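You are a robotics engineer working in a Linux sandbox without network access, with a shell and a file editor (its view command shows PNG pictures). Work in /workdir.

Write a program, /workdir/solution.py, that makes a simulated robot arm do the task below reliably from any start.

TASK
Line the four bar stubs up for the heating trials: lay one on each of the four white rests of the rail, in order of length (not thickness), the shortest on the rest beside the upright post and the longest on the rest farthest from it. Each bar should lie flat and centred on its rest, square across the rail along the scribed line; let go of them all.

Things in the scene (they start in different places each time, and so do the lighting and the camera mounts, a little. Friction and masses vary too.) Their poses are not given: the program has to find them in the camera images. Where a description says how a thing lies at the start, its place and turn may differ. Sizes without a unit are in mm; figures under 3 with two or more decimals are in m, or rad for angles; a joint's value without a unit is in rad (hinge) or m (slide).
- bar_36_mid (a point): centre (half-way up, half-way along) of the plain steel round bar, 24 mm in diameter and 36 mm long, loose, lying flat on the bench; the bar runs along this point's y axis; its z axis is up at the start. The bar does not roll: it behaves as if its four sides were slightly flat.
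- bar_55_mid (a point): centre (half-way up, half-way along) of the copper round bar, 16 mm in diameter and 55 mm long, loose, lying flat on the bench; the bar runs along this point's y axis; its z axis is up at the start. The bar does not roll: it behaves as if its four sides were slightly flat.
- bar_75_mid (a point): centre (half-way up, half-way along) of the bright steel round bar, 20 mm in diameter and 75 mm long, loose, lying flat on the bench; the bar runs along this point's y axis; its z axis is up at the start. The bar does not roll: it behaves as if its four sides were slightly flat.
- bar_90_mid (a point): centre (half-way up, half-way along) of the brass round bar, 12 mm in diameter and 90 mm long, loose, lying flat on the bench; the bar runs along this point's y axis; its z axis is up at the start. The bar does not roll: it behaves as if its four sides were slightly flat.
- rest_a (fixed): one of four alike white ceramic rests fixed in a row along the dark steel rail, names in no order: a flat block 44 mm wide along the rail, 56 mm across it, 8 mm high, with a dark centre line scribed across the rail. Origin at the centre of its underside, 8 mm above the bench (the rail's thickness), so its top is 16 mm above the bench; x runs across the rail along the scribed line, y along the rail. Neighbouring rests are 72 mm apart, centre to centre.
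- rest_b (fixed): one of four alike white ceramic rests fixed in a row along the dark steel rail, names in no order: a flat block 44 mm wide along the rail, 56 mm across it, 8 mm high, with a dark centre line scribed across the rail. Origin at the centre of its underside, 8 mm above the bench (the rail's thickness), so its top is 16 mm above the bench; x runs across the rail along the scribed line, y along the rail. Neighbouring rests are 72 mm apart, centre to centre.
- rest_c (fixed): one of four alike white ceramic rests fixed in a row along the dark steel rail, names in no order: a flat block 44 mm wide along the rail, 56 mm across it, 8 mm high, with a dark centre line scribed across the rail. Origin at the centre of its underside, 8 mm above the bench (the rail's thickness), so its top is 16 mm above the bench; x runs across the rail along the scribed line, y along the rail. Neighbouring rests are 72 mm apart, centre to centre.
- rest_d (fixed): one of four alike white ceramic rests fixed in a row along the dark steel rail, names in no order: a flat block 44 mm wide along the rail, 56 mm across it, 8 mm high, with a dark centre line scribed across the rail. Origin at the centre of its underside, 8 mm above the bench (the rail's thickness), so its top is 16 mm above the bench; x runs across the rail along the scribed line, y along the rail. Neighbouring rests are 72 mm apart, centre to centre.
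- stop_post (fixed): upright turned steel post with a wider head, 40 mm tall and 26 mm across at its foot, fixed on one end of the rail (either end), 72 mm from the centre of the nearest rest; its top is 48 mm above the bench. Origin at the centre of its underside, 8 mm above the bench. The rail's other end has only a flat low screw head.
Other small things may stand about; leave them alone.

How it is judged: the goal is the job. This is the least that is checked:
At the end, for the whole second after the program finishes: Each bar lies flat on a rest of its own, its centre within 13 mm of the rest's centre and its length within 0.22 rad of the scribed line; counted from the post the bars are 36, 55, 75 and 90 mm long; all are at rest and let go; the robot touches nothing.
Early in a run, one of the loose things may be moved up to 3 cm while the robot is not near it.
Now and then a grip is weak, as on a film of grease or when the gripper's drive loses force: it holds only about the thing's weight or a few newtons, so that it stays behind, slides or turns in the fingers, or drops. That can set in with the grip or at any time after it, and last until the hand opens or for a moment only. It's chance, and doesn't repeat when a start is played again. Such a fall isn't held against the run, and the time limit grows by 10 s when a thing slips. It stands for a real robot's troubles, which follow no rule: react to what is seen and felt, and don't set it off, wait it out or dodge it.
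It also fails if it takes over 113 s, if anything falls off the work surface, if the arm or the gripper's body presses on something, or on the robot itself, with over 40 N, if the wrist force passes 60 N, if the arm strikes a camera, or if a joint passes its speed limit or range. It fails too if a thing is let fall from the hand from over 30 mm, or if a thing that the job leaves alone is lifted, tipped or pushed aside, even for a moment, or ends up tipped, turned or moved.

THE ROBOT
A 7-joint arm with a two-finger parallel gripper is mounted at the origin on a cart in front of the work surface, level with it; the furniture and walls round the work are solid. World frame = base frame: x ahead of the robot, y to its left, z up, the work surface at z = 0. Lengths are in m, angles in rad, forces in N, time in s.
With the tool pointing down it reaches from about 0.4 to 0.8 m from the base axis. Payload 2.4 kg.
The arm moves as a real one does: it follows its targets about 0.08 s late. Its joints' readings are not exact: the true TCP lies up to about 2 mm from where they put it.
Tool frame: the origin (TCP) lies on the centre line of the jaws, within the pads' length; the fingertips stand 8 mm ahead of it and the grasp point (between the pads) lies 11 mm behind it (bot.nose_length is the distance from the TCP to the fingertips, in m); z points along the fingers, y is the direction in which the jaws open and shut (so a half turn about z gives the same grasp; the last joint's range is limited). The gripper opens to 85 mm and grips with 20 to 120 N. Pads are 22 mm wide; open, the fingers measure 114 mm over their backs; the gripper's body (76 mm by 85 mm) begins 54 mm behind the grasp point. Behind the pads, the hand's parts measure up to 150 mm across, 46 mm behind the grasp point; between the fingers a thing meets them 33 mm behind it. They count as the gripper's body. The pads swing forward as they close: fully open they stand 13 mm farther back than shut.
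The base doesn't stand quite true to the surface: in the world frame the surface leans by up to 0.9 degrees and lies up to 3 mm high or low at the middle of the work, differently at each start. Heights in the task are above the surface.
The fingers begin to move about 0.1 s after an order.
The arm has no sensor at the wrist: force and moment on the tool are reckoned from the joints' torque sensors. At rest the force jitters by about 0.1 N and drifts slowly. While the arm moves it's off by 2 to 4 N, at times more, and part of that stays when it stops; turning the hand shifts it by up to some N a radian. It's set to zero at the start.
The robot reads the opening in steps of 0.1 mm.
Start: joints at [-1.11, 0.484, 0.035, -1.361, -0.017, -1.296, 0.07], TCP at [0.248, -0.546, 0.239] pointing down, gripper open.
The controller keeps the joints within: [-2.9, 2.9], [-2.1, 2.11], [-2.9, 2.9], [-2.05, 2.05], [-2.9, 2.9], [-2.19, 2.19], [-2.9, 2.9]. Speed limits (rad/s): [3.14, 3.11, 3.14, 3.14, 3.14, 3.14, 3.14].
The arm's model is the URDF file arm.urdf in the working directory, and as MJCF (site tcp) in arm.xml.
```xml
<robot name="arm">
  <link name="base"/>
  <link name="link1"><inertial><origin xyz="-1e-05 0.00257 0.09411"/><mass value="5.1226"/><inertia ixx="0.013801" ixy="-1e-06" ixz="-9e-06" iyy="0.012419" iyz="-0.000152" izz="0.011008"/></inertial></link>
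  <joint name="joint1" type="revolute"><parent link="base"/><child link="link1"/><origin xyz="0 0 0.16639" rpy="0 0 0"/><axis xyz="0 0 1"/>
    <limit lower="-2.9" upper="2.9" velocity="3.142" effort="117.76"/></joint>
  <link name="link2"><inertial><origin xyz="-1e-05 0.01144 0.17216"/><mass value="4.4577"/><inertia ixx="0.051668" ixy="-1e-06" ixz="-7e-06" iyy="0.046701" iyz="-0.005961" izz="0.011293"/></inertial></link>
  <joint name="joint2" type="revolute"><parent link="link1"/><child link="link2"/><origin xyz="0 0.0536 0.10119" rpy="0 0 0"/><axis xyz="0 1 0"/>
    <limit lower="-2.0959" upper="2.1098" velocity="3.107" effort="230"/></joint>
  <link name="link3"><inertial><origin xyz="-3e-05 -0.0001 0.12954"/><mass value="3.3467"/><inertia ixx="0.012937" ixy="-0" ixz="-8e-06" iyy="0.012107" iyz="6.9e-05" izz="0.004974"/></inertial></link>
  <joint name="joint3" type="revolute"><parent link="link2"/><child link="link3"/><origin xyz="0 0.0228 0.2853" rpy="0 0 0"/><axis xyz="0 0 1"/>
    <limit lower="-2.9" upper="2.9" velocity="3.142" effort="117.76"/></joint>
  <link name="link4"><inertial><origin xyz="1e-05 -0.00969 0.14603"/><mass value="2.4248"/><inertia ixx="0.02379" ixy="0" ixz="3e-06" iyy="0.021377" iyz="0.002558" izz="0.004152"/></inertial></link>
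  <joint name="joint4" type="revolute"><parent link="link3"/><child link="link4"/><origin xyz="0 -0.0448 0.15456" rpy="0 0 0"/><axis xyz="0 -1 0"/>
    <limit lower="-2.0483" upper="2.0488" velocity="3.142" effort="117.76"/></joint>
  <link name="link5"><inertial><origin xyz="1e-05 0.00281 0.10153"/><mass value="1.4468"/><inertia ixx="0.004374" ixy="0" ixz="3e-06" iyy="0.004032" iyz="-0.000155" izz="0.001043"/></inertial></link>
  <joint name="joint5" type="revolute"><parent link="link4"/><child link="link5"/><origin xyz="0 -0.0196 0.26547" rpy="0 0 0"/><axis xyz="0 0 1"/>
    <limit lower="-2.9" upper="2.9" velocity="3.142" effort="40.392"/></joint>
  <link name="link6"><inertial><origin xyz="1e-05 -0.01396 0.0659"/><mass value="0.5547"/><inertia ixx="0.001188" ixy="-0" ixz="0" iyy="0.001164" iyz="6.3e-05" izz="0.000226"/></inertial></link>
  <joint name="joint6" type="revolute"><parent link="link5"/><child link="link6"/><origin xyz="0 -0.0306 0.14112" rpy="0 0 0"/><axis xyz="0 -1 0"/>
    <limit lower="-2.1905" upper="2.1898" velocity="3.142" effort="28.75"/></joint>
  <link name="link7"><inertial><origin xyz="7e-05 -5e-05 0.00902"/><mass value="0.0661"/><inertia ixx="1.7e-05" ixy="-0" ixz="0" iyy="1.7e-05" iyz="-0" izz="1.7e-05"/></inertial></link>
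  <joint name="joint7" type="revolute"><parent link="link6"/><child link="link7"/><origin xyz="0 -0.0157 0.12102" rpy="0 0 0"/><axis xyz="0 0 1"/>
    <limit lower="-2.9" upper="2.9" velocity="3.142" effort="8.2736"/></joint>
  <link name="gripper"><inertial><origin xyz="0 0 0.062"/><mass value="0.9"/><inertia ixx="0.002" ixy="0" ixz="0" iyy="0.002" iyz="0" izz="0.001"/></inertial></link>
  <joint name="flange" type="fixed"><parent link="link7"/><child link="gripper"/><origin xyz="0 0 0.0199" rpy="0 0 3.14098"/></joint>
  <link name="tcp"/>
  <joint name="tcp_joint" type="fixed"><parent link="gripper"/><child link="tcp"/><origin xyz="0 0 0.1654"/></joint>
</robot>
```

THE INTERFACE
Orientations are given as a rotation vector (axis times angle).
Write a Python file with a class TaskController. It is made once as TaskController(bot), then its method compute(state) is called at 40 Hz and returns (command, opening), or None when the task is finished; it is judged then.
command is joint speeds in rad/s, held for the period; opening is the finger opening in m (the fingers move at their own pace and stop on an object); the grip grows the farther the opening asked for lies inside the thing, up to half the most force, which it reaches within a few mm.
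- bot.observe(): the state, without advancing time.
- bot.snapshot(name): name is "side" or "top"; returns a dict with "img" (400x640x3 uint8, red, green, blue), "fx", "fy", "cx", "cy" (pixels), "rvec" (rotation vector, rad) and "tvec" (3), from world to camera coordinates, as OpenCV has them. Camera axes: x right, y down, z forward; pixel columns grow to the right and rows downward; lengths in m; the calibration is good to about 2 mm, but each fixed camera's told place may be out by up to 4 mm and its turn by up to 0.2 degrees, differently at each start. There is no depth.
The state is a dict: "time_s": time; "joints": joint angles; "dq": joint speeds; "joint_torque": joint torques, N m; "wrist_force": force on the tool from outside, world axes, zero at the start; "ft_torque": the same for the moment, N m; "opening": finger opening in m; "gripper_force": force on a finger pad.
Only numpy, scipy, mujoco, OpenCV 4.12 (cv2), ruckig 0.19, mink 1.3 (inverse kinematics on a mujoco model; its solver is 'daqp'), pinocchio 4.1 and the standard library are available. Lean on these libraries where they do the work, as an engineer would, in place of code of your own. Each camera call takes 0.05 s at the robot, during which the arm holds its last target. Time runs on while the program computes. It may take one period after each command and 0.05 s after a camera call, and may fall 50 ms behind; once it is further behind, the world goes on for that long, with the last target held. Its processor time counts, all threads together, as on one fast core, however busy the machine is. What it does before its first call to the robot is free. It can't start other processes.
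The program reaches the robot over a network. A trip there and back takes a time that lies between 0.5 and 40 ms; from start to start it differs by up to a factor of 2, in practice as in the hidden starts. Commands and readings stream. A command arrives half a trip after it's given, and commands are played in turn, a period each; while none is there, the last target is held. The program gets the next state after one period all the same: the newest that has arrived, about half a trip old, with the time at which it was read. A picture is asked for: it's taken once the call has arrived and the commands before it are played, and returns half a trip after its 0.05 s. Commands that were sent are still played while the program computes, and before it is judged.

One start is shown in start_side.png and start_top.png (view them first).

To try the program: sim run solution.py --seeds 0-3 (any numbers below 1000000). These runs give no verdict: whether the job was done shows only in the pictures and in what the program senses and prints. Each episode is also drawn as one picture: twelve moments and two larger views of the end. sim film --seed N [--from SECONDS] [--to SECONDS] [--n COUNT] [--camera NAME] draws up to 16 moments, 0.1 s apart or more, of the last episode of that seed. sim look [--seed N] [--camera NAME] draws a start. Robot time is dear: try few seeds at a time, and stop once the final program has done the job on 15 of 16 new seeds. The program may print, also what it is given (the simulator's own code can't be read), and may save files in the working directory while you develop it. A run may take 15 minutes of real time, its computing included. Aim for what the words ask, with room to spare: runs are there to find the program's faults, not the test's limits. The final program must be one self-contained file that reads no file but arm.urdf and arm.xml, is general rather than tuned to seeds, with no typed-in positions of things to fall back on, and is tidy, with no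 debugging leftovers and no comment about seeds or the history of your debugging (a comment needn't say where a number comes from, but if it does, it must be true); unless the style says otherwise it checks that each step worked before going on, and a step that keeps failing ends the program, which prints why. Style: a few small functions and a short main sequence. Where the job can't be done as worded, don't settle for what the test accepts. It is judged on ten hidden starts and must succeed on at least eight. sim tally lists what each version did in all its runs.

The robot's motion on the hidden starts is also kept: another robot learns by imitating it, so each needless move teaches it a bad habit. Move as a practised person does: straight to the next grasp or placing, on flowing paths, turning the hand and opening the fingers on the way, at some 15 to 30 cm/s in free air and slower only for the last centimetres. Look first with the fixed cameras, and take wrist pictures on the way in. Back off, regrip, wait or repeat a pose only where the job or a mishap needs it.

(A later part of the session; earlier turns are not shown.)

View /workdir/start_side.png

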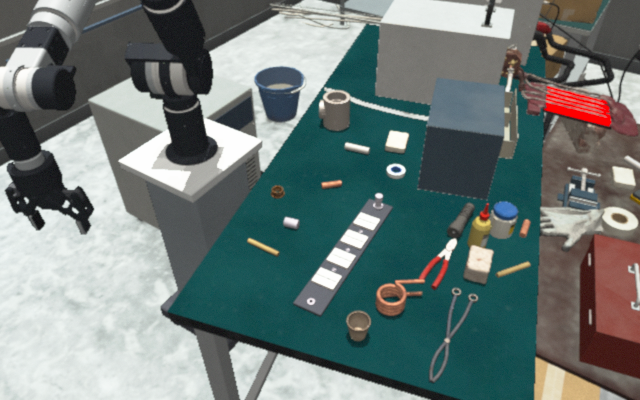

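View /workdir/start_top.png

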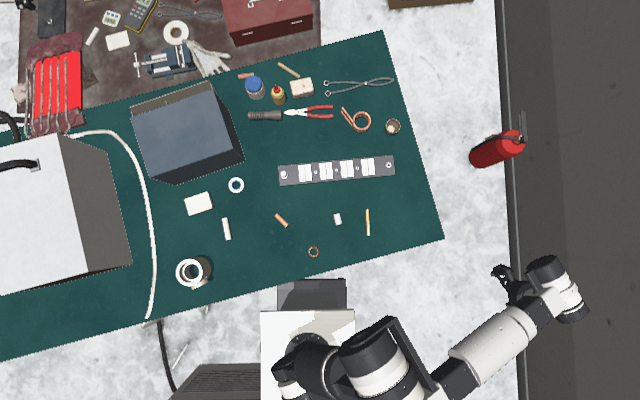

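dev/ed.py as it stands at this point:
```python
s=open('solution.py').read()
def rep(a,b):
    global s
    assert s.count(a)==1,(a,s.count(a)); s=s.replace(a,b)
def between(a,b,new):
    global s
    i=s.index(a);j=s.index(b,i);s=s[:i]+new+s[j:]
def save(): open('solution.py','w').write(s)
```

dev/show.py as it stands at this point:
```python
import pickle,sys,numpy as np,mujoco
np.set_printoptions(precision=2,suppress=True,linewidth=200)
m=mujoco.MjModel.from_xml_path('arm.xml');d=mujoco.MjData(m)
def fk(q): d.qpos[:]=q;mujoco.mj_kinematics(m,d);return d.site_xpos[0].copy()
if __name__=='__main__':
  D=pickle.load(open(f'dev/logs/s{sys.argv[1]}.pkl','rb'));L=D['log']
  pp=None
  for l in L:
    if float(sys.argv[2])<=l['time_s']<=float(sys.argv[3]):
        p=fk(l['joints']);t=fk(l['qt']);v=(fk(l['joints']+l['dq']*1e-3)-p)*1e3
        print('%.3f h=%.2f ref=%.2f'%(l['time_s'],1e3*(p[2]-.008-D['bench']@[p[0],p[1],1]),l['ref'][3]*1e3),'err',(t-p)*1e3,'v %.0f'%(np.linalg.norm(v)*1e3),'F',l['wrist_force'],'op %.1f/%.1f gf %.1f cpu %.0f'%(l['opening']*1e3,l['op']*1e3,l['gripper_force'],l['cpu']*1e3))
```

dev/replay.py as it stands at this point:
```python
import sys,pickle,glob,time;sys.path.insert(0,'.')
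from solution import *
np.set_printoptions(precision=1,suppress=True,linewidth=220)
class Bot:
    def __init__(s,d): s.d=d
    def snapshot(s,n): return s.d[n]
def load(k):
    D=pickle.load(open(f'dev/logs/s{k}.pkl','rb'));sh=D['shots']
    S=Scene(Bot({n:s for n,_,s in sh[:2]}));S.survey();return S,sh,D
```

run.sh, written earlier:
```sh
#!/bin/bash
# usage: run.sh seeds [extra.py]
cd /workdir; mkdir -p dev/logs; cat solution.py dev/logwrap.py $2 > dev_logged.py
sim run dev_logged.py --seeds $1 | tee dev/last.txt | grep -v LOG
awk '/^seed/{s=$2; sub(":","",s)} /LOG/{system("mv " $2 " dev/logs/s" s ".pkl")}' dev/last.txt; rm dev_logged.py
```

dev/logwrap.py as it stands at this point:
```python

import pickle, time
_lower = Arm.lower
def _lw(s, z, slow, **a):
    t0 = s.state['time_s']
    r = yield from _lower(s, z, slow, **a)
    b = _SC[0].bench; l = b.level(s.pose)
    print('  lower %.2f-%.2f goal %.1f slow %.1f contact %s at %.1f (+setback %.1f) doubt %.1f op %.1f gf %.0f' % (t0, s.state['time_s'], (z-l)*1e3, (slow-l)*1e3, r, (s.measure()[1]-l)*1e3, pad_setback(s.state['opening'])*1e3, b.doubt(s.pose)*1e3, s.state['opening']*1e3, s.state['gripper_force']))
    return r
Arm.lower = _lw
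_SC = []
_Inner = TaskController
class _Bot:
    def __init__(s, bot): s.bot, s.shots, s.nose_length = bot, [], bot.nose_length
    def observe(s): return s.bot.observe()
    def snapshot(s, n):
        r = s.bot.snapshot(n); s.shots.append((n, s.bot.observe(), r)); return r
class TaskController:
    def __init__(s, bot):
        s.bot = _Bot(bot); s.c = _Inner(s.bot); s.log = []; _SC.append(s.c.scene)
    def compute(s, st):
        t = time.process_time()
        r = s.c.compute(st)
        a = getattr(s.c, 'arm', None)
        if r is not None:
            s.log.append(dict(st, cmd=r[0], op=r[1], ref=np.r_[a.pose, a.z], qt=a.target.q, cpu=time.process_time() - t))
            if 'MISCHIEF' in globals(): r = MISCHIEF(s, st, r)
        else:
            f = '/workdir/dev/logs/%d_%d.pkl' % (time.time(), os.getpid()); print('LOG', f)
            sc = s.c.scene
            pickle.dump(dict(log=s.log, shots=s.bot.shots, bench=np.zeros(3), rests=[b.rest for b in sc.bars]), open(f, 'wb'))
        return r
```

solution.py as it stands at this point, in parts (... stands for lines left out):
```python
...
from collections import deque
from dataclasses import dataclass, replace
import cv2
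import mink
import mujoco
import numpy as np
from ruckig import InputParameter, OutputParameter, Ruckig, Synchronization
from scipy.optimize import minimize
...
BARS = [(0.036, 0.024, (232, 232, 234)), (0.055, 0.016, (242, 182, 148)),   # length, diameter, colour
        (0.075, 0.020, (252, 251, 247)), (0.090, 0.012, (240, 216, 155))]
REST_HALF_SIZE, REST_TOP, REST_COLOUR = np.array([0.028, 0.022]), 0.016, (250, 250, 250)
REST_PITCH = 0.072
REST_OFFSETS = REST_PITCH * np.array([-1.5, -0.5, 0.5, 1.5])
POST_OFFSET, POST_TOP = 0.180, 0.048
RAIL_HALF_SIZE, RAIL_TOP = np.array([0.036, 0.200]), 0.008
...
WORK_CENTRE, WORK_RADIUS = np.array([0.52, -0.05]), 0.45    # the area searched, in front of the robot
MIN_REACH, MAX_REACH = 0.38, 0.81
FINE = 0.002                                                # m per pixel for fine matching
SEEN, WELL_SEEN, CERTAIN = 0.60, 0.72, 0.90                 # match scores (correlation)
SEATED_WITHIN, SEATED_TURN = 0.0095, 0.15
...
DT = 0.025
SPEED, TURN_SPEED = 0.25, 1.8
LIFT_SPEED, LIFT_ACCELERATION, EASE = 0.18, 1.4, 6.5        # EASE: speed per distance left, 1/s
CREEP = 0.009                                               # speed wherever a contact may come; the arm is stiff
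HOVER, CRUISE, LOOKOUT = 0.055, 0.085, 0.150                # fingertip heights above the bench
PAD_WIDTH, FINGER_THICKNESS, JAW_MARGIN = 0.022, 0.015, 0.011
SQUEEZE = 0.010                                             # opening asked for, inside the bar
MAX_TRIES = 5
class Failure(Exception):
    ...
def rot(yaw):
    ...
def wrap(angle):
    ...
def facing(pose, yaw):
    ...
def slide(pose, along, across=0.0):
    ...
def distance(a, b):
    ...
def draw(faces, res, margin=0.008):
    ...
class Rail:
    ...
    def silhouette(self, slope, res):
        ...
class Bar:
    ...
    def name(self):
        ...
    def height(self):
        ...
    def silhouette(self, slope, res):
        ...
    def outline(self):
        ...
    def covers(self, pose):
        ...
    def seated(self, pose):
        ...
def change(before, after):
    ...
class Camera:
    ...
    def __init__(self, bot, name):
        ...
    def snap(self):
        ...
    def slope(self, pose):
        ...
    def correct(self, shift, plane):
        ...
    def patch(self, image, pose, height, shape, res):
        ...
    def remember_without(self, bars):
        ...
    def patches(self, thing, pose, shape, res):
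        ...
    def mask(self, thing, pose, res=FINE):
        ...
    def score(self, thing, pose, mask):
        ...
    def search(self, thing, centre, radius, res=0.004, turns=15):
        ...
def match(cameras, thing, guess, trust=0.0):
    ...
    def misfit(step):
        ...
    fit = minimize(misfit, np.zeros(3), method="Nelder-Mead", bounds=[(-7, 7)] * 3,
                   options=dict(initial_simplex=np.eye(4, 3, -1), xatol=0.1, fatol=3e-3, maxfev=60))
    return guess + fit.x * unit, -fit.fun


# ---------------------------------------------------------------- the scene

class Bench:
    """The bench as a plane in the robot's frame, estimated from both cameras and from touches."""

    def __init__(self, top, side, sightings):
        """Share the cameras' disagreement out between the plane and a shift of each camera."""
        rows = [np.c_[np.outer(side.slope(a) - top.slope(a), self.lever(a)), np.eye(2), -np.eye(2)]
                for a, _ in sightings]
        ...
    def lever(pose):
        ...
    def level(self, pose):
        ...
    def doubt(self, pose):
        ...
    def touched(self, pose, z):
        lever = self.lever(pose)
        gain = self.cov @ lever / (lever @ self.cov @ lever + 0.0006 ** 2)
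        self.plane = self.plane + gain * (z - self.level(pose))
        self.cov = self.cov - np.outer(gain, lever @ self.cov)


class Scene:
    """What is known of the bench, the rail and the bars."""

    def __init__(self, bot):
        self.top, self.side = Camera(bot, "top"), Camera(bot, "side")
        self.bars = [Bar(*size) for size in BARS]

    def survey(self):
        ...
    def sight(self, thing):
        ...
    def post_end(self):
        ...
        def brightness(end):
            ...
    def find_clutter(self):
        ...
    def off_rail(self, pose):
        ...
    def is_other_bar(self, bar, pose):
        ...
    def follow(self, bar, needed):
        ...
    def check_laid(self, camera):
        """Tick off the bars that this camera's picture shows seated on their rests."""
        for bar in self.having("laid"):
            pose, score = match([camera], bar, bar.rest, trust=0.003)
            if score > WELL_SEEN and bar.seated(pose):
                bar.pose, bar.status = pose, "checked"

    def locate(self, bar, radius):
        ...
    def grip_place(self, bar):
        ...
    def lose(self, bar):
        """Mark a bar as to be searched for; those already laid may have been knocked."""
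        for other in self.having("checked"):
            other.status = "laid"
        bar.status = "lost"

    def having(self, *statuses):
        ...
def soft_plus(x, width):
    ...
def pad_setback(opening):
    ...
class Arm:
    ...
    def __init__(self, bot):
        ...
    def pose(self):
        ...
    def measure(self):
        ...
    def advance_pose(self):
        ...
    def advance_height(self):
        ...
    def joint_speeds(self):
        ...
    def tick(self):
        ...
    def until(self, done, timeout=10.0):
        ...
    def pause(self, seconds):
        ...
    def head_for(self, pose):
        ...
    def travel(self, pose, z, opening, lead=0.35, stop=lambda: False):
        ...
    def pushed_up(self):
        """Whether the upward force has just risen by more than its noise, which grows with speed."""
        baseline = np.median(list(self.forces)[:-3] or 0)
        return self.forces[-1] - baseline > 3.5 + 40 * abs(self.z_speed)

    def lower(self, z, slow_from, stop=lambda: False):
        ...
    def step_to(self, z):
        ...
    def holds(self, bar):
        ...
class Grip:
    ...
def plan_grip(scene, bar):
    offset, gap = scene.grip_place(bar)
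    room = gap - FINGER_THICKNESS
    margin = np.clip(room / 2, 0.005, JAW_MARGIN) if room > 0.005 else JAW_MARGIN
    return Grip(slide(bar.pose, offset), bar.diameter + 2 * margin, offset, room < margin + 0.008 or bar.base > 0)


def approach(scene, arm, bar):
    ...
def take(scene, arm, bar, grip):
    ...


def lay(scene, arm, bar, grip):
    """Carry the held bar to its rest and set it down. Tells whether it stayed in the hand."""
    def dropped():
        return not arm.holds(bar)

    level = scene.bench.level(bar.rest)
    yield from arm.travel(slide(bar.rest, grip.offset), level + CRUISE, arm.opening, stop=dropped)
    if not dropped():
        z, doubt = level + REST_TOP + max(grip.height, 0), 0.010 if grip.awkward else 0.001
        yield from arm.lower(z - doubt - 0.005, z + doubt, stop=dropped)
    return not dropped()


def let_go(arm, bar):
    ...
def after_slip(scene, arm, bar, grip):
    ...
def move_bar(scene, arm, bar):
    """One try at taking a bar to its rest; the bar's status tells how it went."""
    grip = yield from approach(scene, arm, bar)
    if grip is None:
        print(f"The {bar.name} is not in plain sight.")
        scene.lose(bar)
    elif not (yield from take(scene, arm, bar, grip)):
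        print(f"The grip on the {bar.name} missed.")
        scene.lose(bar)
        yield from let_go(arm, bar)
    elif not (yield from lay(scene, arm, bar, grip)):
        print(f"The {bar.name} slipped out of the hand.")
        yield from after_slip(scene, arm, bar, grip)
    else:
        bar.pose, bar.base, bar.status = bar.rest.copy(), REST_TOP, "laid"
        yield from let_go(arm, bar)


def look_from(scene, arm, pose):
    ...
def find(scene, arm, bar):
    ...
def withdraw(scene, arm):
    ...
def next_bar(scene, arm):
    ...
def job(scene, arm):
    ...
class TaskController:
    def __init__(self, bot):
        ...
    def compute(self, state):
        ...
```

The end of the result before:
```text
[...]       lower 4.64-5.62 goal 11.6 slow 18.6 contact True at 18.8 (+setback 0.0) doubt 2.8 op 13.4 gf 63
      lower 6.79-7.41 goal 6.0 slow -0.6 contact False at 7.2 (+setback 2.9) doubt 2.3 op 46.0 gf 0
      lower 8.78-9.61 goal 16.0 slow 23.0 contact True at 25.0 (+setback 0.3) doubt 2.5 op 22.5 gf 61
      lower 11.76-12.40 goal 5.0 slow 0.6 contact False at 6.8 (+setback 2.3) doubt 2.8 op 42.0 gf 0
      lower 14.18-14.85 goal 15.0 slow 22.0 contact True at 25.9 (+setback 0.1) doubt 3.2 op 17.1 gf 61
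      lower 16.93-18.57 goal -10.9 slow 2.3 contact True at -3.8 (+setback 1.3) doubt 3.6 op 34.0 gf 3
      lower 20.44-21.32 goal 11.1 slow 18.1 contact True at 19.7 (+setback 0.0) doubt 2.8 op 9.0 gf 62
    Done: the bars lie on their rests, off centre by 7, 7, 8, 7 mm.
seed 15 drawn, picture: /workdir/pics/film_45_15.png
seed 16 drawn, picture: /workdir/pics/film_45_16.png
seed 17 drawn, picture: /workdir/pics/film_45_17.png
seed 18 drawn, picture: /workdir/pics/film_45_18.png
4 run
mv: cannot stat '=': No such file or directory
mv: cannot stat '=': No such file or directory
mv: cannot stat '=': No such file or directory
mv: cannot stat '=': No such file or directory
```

```bash
cd /workdir; sed -i 's/^import pickle, time/import os, pickle, time/' dev/logwrap.py; python - <<'E'
import sys;sys.path.insert(0,'dev')
from ed import *
rep("3.5 + 40 * abs","3.5 + 80 * abs")
rep("class Bench:",'''def kalman(mean, cov, H, surprise, noise):
    """An estimate and its covariance after a measurement that differs by `surprise` from H @ mean."""
    gain = cov @ H.T @ np.linalg.inv(H @ cov @ H.T + noise ** 2 * np.eye(len(H)))
    return mean + gain @ surprise, cov - gain @ H @ cov


class Aim:
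    """The shift between where the cameras see a place and where the arm finds it, learnt from laid bars."""

    def __init__(self):
        self.shift, self.cov, self.pending = np.zeros(2), 0.003 ** 2 * np.eye(2), {}

    def at(self, pose):
        return pose - np.r_[self.shift, 0]

    def expect(self, bar):
        """Note a transfer. The jaws centre a bar sideways, but an error along it is carried to the rest."""
        H = np.eye(2) - np.outer(rot(bar.rest[2])[:, 0], rot(bar.pose[2])[:, 0])
        self.pending[bar] = H, self.shift

    def learn(self, bar, seen):
        if bar in self.pending and distance(seen, bar.rest) < 0.014:
            H, used = self.pending.pop(bar)
            surprise = (seen - bar.rest)[:2] - H @ (self.shift - used)
            self.shift, self.cov = kalman(self.shift, self.cov, H, surprise, 0.002)


class Bench:''')
between("        lever = self.lever(pose)\n","class Scene","""        self.plane, self.cov = kalman(self.plane, self.cov, self.lever(pose)[None], [z - self.level(pose)], 0.0006)


""")
rep("for size in BARS]\n","for size in BARS]\n        self.aim = Aim()\n")
rep("""            if score > WELL_SEEN and bar.seated(pose):
                bar.pose, bar.status = pose, "checked"
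""","""            if score > WELL_SEEN:
                self.aim.learn(bar, pose)
                if bar.seated(pose):
                    bar.pose, bar.status = pose, "checked"
""")
rep("""    return Grip(slide(bar.pose, offset), bar.diameter + 2 * margin, offset, room < margin + 0.008 or bar.base > 0)
""","""    awkward = room < margin + 0.008 or bar.base > 0
    return Grip(scene.aim.at(slide(bar.pose, offset)), bar.diameter + 2 * margin, offset, awkward)
""")
rep("""    level = scene.bench.level(bar.rest)
    yield from arm.travel(slide(bar.rest, grip.offset), level""","""    pose, level = scene.aim.at(slide(bar.rest, grip.offset)), scene.bench.level(bar.rest)
    yield from arm.travel(pose, level""")
rep("""        bar.pose, bar.base, bar.status = bar.rest.copy()""","""        scene.aim.expect(bar)
        bar.pose, bar.base, bar.status = bar.rest.copy()""")
rep("lead=0.15","lead=0.28")
rep("""            other.status = "laid"
        bar.status = "lost"
""","""            other.status = "laid"
        self.aim.pending.clear()
        bar.status = "lost"
""")
save()
E
dev/run.sh 17-18;  python dev/show.py 18 5.5 10 | awk 'NR%3==0' | cut -c1-75
```

```text
seed 17: ran (26.71 s, 0.24 s of it while the program computed)
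  peaks (forces smoothed over 0.04 s; joint_speed as a share of its limit): {'wrist_N': 18.15, 'joint_speed': 0.56}
  printed:
      lower 2.10-3.57 goal -13.7 slow 3.1 contact True at -0.8 (+setback 2.3) doubt 5.4 op 42.0 gf 3
      lower 4.97-6.07 goal 11.6 slow 18.6 contact True at 18.2 (+setback 0.1) doubt 2.6 op 17.6 gf 62
      lower 7.83-8.47 goal 3.0 slow 0.6 contact False at 4.7 (+setback 1.3) doubt 1.8 op 34.0 gf 0
      lower 10.25-11.25 goal 13.0 slow 20.0 contact True at 20.6 (+setback 0.0) doubt 3.0 op 8.8 gf 60
      lower 12.99-13.52 goal 6.0 slow -0.4 contact False at 7.6 (+setback 2.9) doubt 2.5 op 46.0 gf 0
      lower 15.52-16.59 goal 16.0 slow 23.0 contact True at 22.5 (+setback 0.3) doubt 2.2 op 22.5 gf 60
      lower 19.32-20.52 goal -11.2 slow 1.7 contact True at -0.5 (+setback 1.8) doubt 3.5 op 38.1 gf 5
      lower 22.88-24.05 goal 11.7 slow 18.7 contact True at 17.5 (+setback 0.0) doubt 2.2 op 13.4 gf 63
    Done: the bars lie on their rests, off centre by 2, 1, 1, 5 mm.
seed 18: ran (24.08 s, 0.25 s of it while the program computed)
  peaks (forces smoothed over 0.04 s; joint_speed as a share of its limit): {'wrist_N': 12.75, 'joint_speed': 0.44}
  printed:
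      lower 1.79-3.26 goal -13.5 slow 4.0 contact True at -0.5 (+setback 1.7) doubt 5.7 op 37.9 gf 4
      lower 4.66-5.66 goal 11.6 slow 18.6 contact True at 18.7 (+setback 0.0) doubt 2.8 op 13.4 gf 63
      lower 7.00-7.50 goal 6.0 slow -0.6 contact False at 7.5 (+setback 2.9) doubt 2.3 op 46.0 gf 0
      lower 8.88-9.72 goal 16.0 slow 23.0 contact True at 24.6 (+setback 0.4) doubt 2.5 op 23.4 gf 29
      lower 11.94-12.49 goal 5.0 slow 0.5 contact False at 6.9 (+setback 2.3) doubt 2.8 op 42.0 gf 0
      lower 14.27-14.97 goal 15.0 slow 22.0 contact True at 25.6 (+setback 0.1) doubt 3.1 op 18.1 gf 29
      lower 17.13-18.68 goal -10.8 slow 2.3 contact True at -3.7 (+setback 1.3) doubt 3.5 op 34.0 gf 2
      lower 20.53-21.41 goal 11.1 slow 18.1 contact True at 19.7 (+setback 0.0) doubt 2.8 op 9.0 gf 62
    Done: the bars lie on their rests, off centre by 2, 7, 4, 3 mm.
seed 17 drawn, picture: /workdir/pics/film_47_17.png
seed 18 drawn, picture: /workdir/pics/film_47_18.png
2 run
5.558 h=20.99 ref=19.16 err [-0.15  0.59 -1.83] v 13 F [ 0.69 -6.51 -0.38] 
5.633 h=20.11 ref=18.48 err [-0.15  0.37 -1.62] v 6 F [-0.6  -5.69  3.36] o
5.708 h=19.97 ref=20.02 err [-0.27  0.48  0.05] v 2 F [-0.65 -5.29  7.56] o
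5.783 h=19.92 ref=20.02 err [-0.29  0.47  0.1 ] v 7 F [ 1.52 -6.32  2.16] o
5.858 h=19.81 ref=22.64 err [-0.17  0.43  2.83] v 7 F [ 0.13 -5.64  0.18] o
5.933 h=20.03 ref=33.14 err [ 0.37  0.31 13.11] v 29 F [-0.17 -5.89 -1.3 ] 
6.008 h=24.80 ref=46.64 err [ 2.48 -0.34 21.84] v 123 F [-0.26 -4.18 -1.49]
6.083 h=37.82 ref=60.14 err [ 1.42  0.81 22.32] v 211 F [-0.08 -4.64 -1.05]
6.158 h=54.10 ref=71.32 err [-4.4   5.43 17.21] v 213 F [ 0.51 -4.14 -0.22]
6.233 h=68.85 ref=77.89 err [-12.59  13.39   9.02] v 179 F [ 1.51 -5.35 -0.
6.308 h=78.52 ref=81.75 err [-18.41  19.94   3.2 ] v 199 F [ 1.65 -4.29  1.
6.383 h=83.11 ref=84.01 err [-19.28  22.24   0.89] v 251 F [ 0.53 -4.16 -0.
6.458 h=85.66 ref=85.34 err [-18.43  21.95  -0.33] v 260 F [ 0.23 -3.16  0.
6.533 h=87.44 ref=86.13 err [-18.14  21.43  -1.32] v 251 F [-0.27 -2.56  0.
6.608 h=88.53 ref=86.81 err [-18.26  21.17  -1.73] v 248 F [-0.04 -2.38  0.
6.683 h=89.13 ref=87.24 err [-18.31  21.02  -1.9 ] v 248 F [ 0.57 -3.18  2.
6.758 h=89.59 ref=81.99 err [-17.95  20.12  -7.59] v 244 F [-1.19 -2.45  0.
6.833 h=87.88 ref=72.14 err [-15.95  16.45 -15.73] v 232 F [-0.22  0.24  0.
6.975 h=76.79 ref=65.99 err [ -6.08   6.55 -10.79] v 67 F [-0.68 -2.08  0.5
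7.050 h=71.55 ref=55.65 err [ -5.4    2.78 -15.9 ] v 112 F [-0.05 -0.75  0.
7.125 h=64.41 ref=42.15 err [ -2.94  -1.35 -22.26] v 129 F [-0.96 -0.75  1.
7.200 h=52.50 ref=28.65 err [ -3.13  -2.39 -23.85] v 182 F [-0.63 -0.46  1.
7.275 h=38.23 ref=17.49 err [ -2.68  -1.22 -20.74] v 194 F [-0.96 -2.45  0.
7.350 h=24.71 ref=10.93 err [ -1.77  -0.69 -13.78] v 158 F [-0.4  -2.11  0.
7.425 h=15.08 ref=7.88 err [-0.99 -0.66 -7.2 ] v 100 F [-1.18 -2.1  -0.33] 
7.500 h=9.75 ref=8.21 err [-0.63 -0.62 -1.54] v 42 F [ 0.03 -1.58 -1.11] op
7.575 h=8.75 ref=8.21 err [-0.48 -0.59 -0.54] v 3 F [-0.18 -1.55 -0.86] op 
7.650 h=8.76 ref=8.21 err [-0.64 -0.53 -0.55] v 2 F [-0.24 -1.57 -0.78] op 
7.725 h=8.75 ref=8.21 err [-0.7  -0.51 -0.54] v 2 F [-0.39 -1.71 -0.81] op 
7.800 h=8.96 ref=10.84 err [-0.99 -0.42  1.87] v 3 F [-0.83 -0.55 15.99] op
7.875 h=9.48 ref=21.34 err [-0.81 -0.4  11.86] v 29 F [ 0.19 -1.58 -2.32] o
7.950 h=14.59 ref=34.84 err [ 1.75 -0.4  20.24] v 126 F [-1.04 -1.79 -2.33]
8.025 h=26.94 ref=48.34 err [ 3.15 -1.27 21.4 ] v 195 F [-2.26 -0.73 -1.21]
8.100 h=41.89 ref=61.84 err [ 4.02 -5.07 19.96] v 200 F [-1.51 -0.43 -0.68]
8.175 h=56.32 ref=71.73 err [  6.99 -11.89  15.42] v 198 F [-0.21  1.07 -0.
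8.250 h=68.87 ref=77.54 err [ 10.01 -18.96   8.67] v 204 F [-0.33  0.49  0.
8.325 h=77.50 ref=80.95 err [ 11.57 -23.35   3.45] v 234 F [ 0.56 -1.16  0.
8.400 h=82.47 ref=82.95 err [ 11.86 -24.38   0.48] v 255 F [-0.09 -2.84 -0.
8.475 h=84.68 ref=84.13 err [ 11.9  -24.06  -0.55] v 255 F [-0.01 -1.24 -0.
8.550 h=85.60 ref=84.86 err [ 12.14 -23.79  -0.75] v 250 F [-0.51 -1.94  1.
8.625 h=86.12 ref=85.53 err [ 12.36 -23.75  -0.59] v 249 F [-0.68 -1.65 -1.
8.700 h=86.60 ref=85.81 err [ 12.47 -23.82  -0.8 ] v 248 F [-0.66 -2.63 -0.
8.775 h=87.08 ref=85.81 err [ 12.42 -23.93  -1.29] v 249 F [ 0.47 -3.37 -1.
8.850 h=87.22 ref=85.81 err [ 12.32 -23.77  -1.42] v 250 F [ 0.97 -3.16 -0.
8.925 h=87.14 ref=80.56 err [ 11.43 -21.94  -6.61] v 249 F [-1.5  -4.65 -0.
9.000 h=85.24 ref=68.18 err [  8.07 -16.43 -17.07] v 244 F [ 0.6  -3.32  0.
9.075 h=76.68 ref=54.68 err [  3.86  -8.81 -22.  ] v 226 F [ 1.18 -5.51  0.
9.150 h=62.31 ref=42.31 err [  1.57  -2.6  -20.  ] v 217 F [ 2.03 -5.8   0.
9.225 h=47.58 ref=34.67 err [  0.91   0.21 -12.9 ] v 173 F [ 0.25 -3.44 -0.
9.300 h=37.32 ref=30.19 err [ 0.61  0.33 -7.12] v 102 F [ 0.43 -3.17 -0.21]
9.375 h=31.82 ref=27.56 err [ 0.76  0.34 -4.27] v 49 F [-0.25 -3.99 -0.13] 
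9.450 h=29.31 ref=26.01 err [ 0.33  0.49 -3.3 ] v 24 F [-0.28 -4.37 -0.07] 
9.525 h=27.95 ref=25.10 err [-0.17  0.53 -2.84] v 17 F [ 0.07 -4.52  0.51] 
9.600 h=26.85 ref=24.43 err [-0.35  0.42 -2.43] v 14 F [-0.23 -4.48  0.3 ] 
9.675 h=25.87 ref=23.75 err [-0.35  0.27 -2.12] v 13 F [-0.08 -3.95  0.66] 
9.750 h=25.22 ref=25.41 err [-0.39  0.26  0.19] v 7 F [-0.82 -3.66  4.46] o
9.825 h=25.10 ref=25.41 err [-0.4   0.26  0.31] v 2 F [-0.26 -3.62  2.72] o
9.900 h=25.09 ref=28.03 err [-0.29  0.23  2.94] v 3 F [-0.46 -4.02  2.02] o
9.975 h=25.32 ref=38.53 err [ 0.49 -0.04 13.21] v 30 F [-0.07 -4.14  1.35]
```

```bash
cd /workdir; sim run solution.py --seeds 100-107 | grep -v "printed:\|drawn" | sed 's/(forces smoothed.*limit)//'
```

```text
seed 100: ran (24.11 s, 0.22 s of it while the program computed)
  peaks : {'wrist_N': 11.71, 'joint_speed': 0.33}
    Done: the bars lie on their rests, off centre by 6, 3, 1, 1 mm.
seed 101: ran (23.49 s, 0.23 s of it while the program computed)
  peaks : {'wrist_N': 16.09, 'joint_speed': 0.48}
    Done: the bars lie on their rests, off centre by 3, 1, 1, 1 mm.
seed 102: ran (24.22 s, 0.23 s of it while the program computed)
  peaks : {'wrist_N': 11.47, 'joint_speed': 0.68}
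    Done: the bars lie on their rests, off centre by 1, 2, 2, 4 mm.
seed 103: ran (24.54 s, 0.25 s of it while the program computed)
  peaks : {'wrist_N': 11.03, 'joint_speed': 0.45}
    Done: the bars lie on their rests, off centre by 3, 9, 1, 1 mm.
seed 104: ran (24.27 s, 0.22 s of it while the program computed)
  peaks : {'wrist_N': 11.58, 'joint_speed': 0.33}
    Done: the bars lie on their rests, off centre by 1, 2, 1, 1 mm.
seed 105: ran (24.7 s, 0.28 s of it while the program computed)
  peaks : {'wrist_N': 10.35, 'joint_speed': 0.4}
    Done: the bars lie on their rests, off centre by 7, 2, 0, 6 mm.
seed 106: ran (22.89 s, 0.23 s of it while the program computed)
  peaks : {'wrist_N': 13.18, 'joint_speed': 0.51}
    Done: the bars lie on their rests, off centre by 1, 2, 1, 2 mm.
seed 107: ran (26.53 s, 0.23 s of it while the program computed)
  peaks : {'wrist_N': 10.78, 'joint_speed': 0.29}
    Done: the bars lie on their rests, off centre by 3, 1, 0, 3 mm.
8 run
```

```bash
cd /workdir; sim run solution.py --seeds 108-115 | grep -v "printed:\|drawn" | sed 's/(forces smoothed.*limit)//'
python - <<'E'
import cv2,glob,numpy as np
o=[]
for s in range(100,116):
    im=cv2.imread(sorted(glob.glob(f'/workdir/pics/film_*_{s}.png'))[-1])
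    c=cv2.resize(im[830:1070,790:1070],None,fx=1.7,fy=1.7,interpolation=cv2.INTER_CUBIC);c=cv2.convertScaleAbs(c,alpha=1.35)
    cv2.putText(c,str(s),(5,22),0,.7,(0,255,255),2);o.append(c)
cv2.imwrite('/workdir/pics/z.png',np.vstack([np.hstack(o[i:i+4]) for i in range(0,16,4)]))
E
```

View /workdir/pics/z.png

```text
seed 108: ran (24.81 s, 0.22 s of it while the program computed)
  peaks : {'wrist_N': 15.2, 'joint_speed': 0.54}
    Done: the bars lie on their rests, off centre by 3, 2, 1, 2 mm.
seed 109: ran (24.77 s, 0.24 s of it while the program computed)
  peaks : {'wrist_N': 10.88, 'joint_speed': 0.59}
    Done: the bars lie on their rests, off centre by 1, 1, 4, 1 mm.
seed 110: ran (24.92 s, 0.22 s of it while the program computed)
  peaks : {'wrist_N': 9.36, 'joint_speed': 0.34}
    Done: the bars lie on their rests, off centre by 2, 3, 1, 1 mm.
seed 111: ran (22.76 s, 0.21 s of it while the program computed)
  peaks : {'wrist_N': 12.63, 'joint_speed': 0.35}
    Done: the bars lie on their rests, off centre by 2, 1, 1, 0 mm.
seed 112: ran (22.37 s, 0.28 s of it while the program computed)
  peaks : {'wrist_N': 11.02, 'joint_speed': 0.28}
    Done: the bars lie on their rests, off centre by 0, 4, 1, 1 mm.
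seed 113: ran (25.22 s, 0.27 s of it while the program computed)
  peaks : {'wrist_N': 12.61, 'joint_speed': 0.53}
    Done: the bars lie on their rests, off centre by 2, 3, 1, 2 mm.
seed 114: ran (25.26 s, 0.23 s of it while the program computed)
  peaks : {'wrist_N': 10.52, 'joint_speed': 0.38}
    Done: the bars lie on their rests, off centre by 3, 2, 0, 1 mm.
seed 115: ran (24.07 s, 0.22 s of it while the program computed)
  peaks : {'wrist_N': 13.85, 'joint_speed': 0.49}
    Done: the bars lie on their rests, off centre by 0, 2, 2, 1 mm.
8 run
```

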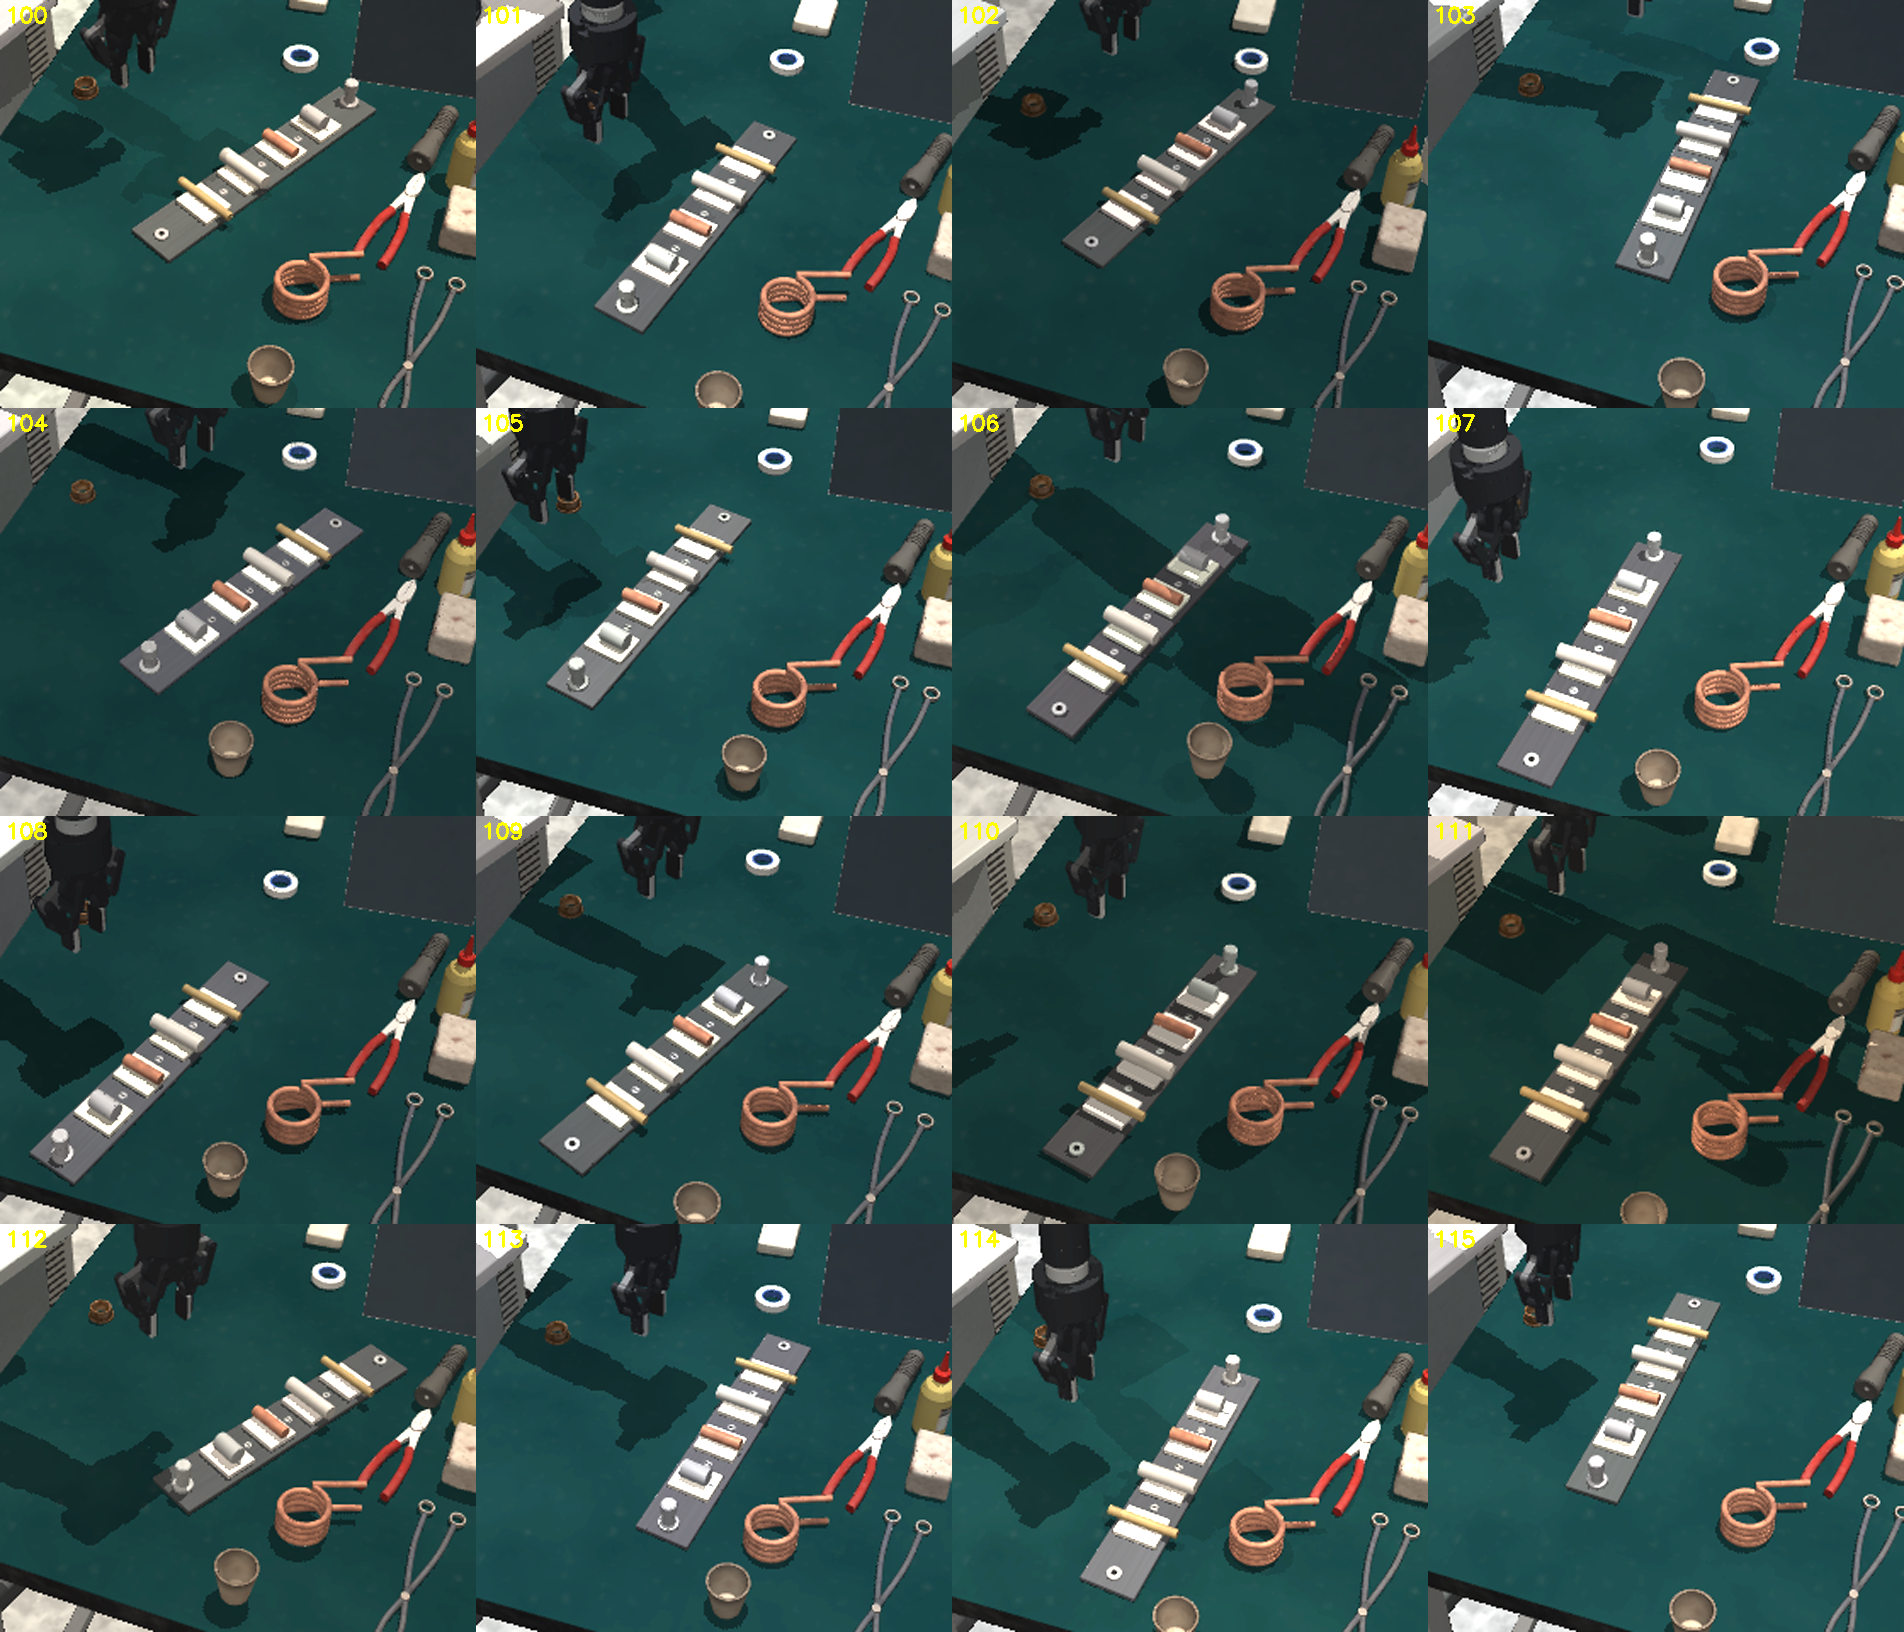

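```bash
cd /workdir; cat > dev/mock.py <<'E'
from replay import *
import solution
d=pickle.load(open('dev/data/s000.pkl','rb'))
for mode in('lift','transit','descent','miss'):
    class B(Bot):
        nose_length=.008
        def observe(s): return d['state']
    c=TaskController(B(d));a=c.arm;st=dict(d['state']);n=0;gone=False;print('--',mode)
    while (r:=c.compute(st)) is not None and n<6000:
        n+=1;op=r[1];gf=0
        b=[b for b in c.scene.bars if abs(op-b.diameter+SQUEEZE)<1e-9]
        if b:
            dist=distance(a.pose,b[0].rest)
            gone=gone or dict(lift=a.z>.015,transit=dist<.1,descent=dist<.01 and a.z<.05,miss=True)[mode]
            if not gone: op,gf=b[0].diameter-.002,60
        else: gone=False
        st=dict(st,joints=a.target.q,opening=op,gripper_force=gf,wrist_force=np.array([0,0,20.*(a.z+pad_setback(op)<c.scene.bench.level(a.pose))]))
        assert np.abs(r[0]).max()<=2.51
    print('ended after',n*DT,'s')
E
python dev/mock.py | uniq -c; sim film --seed 103 --from 24.4 --n 1 --camera top; sim tally | tail -15; grep -n -i "seed\|debug" solution.py; wc -l solution.py
```

```text
      1 -- lift
      5 The 90 mm bar slipped out of the hand.
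      1 Stopped: the 90 mm bar is not on its rest after 5 tries.
      1 ended after 11.0 s
      1 -- transit
      5 The 90 mm bar slipped out of the hand.
      1 Stopped: the 90 mm bar is not on its rest after 5 tries.
      1 ended after 40.150000000000006 s
      1 -- descent
      5 The 90 mm bar slipped out of the hand.
      1 Stopped: the 90 mm bar is not on its rest after 5 tries.
      1 ended after 43.150000000000006 s
      1 -- miss
      5 The grip on the 90 mm bar missed.
      1 Stopped: the 90 mm bar is not on its rest after 5 tries.
      1 ended after 24.825000000000003 s
picture: /workdir/pics/part_0_103.png
version 1, dev/capture.py: 4 runs, on seeds 0-3; peak wrist force 0 N, highest fall 0 mm, largest shift of a thing to be left alone 0 mm
version 2, dev/capture.py: 16 runs, on seeds 4-19; peak wrist force 0 N, highest fall 0 mm, largest shift of a thing to be left alone 0 mm
version 3, dev_logged.py: 2 runs, on seeds 0-1; peak wrist force 80 N, highest fall 0 mm, largest shift of a thing to be left alone 0 mm
version 4, dev_logged.py: 4 runs, on seeds 1-4; peak wrist force 16 N, highest fall 37 mm, largest shift of a thing to be left alone 0 mm
version 5, dev_logged.py: 4 runs, on seeds 5-8; peak wrist force 12 N, highest fall 31 mm, largest shift of a thing to be left alone 0 mm
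version 6, dev_logged.py: 4 runs, on seeds 5-8; peak wrist force 12 N, highest fall 0 mm, largest shift of a thing to be left alone 0 mm
version 7, dev_logged.py: 3 runs, on seeds 9-11; peak wrist force 25 N, highest fall 56 mm, largest shift of a thing to be left alone 0 mm
version 8, dev_logged.py: 4 runs, on seeds 10,12-14; peak wrist force 64 N, highest fall 56 mm, largest shift of a thing to be left alone 0 mm
version 9, dev_logged.py: 4 runs, on seeds 15-18; peak wrist force 17 N, highest fall 0 mm, largest shift of a thing to be left alone 0 mm
version 10, dev_logged.py: 2 runs, on seeds 17-18; peak wrist force 18 N, highest fall 0 mm, largest shift of a thing to be left alone 0 mm
version 11, solution.py as it stands: 16 runs, on seeds 100-115; peak wrist force 16 N, highest fall 0 mm, largest shift of a thing to be left alone 0 mm
723 solution.py
```

```bash
cd /workdir; python - <<'E'
import cv2,glob
im=cv2.imread(sorted(glob.glob('pics/film_*_103.png'))[-1])
cv2.imwrite('pics/z.png',cv2.resize(im[835:925,240:420],None,fx=7,fy=7,interpolation=cv2.INTER_CUBIC))
E
```

View /workdir/pics/z.png

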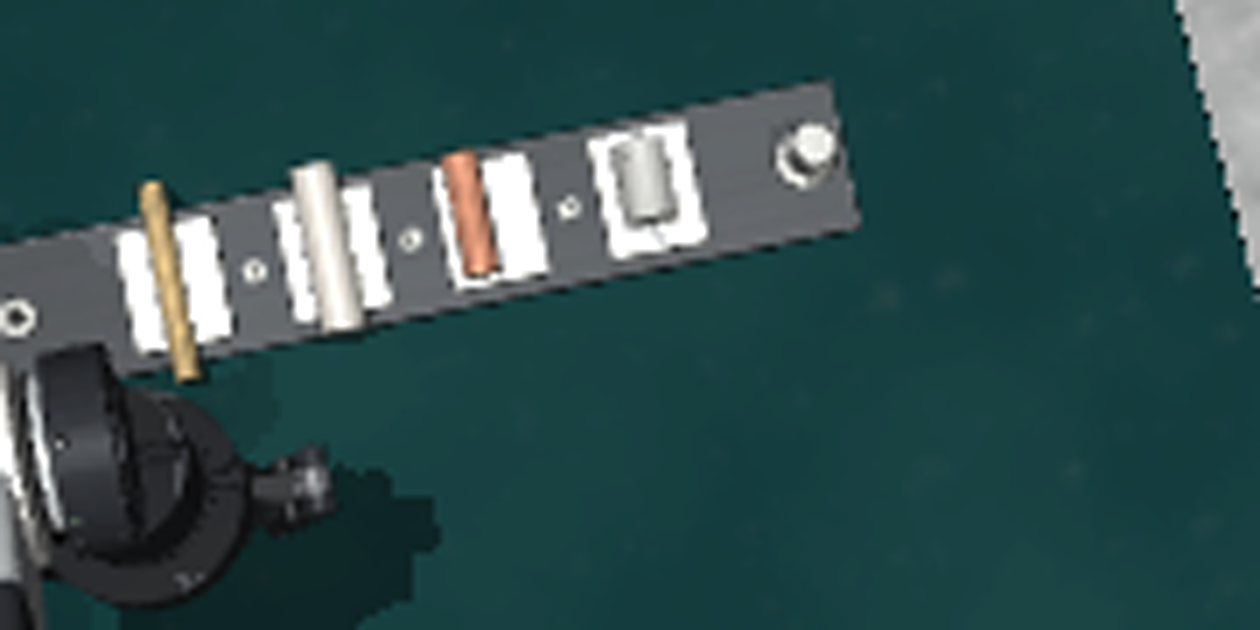

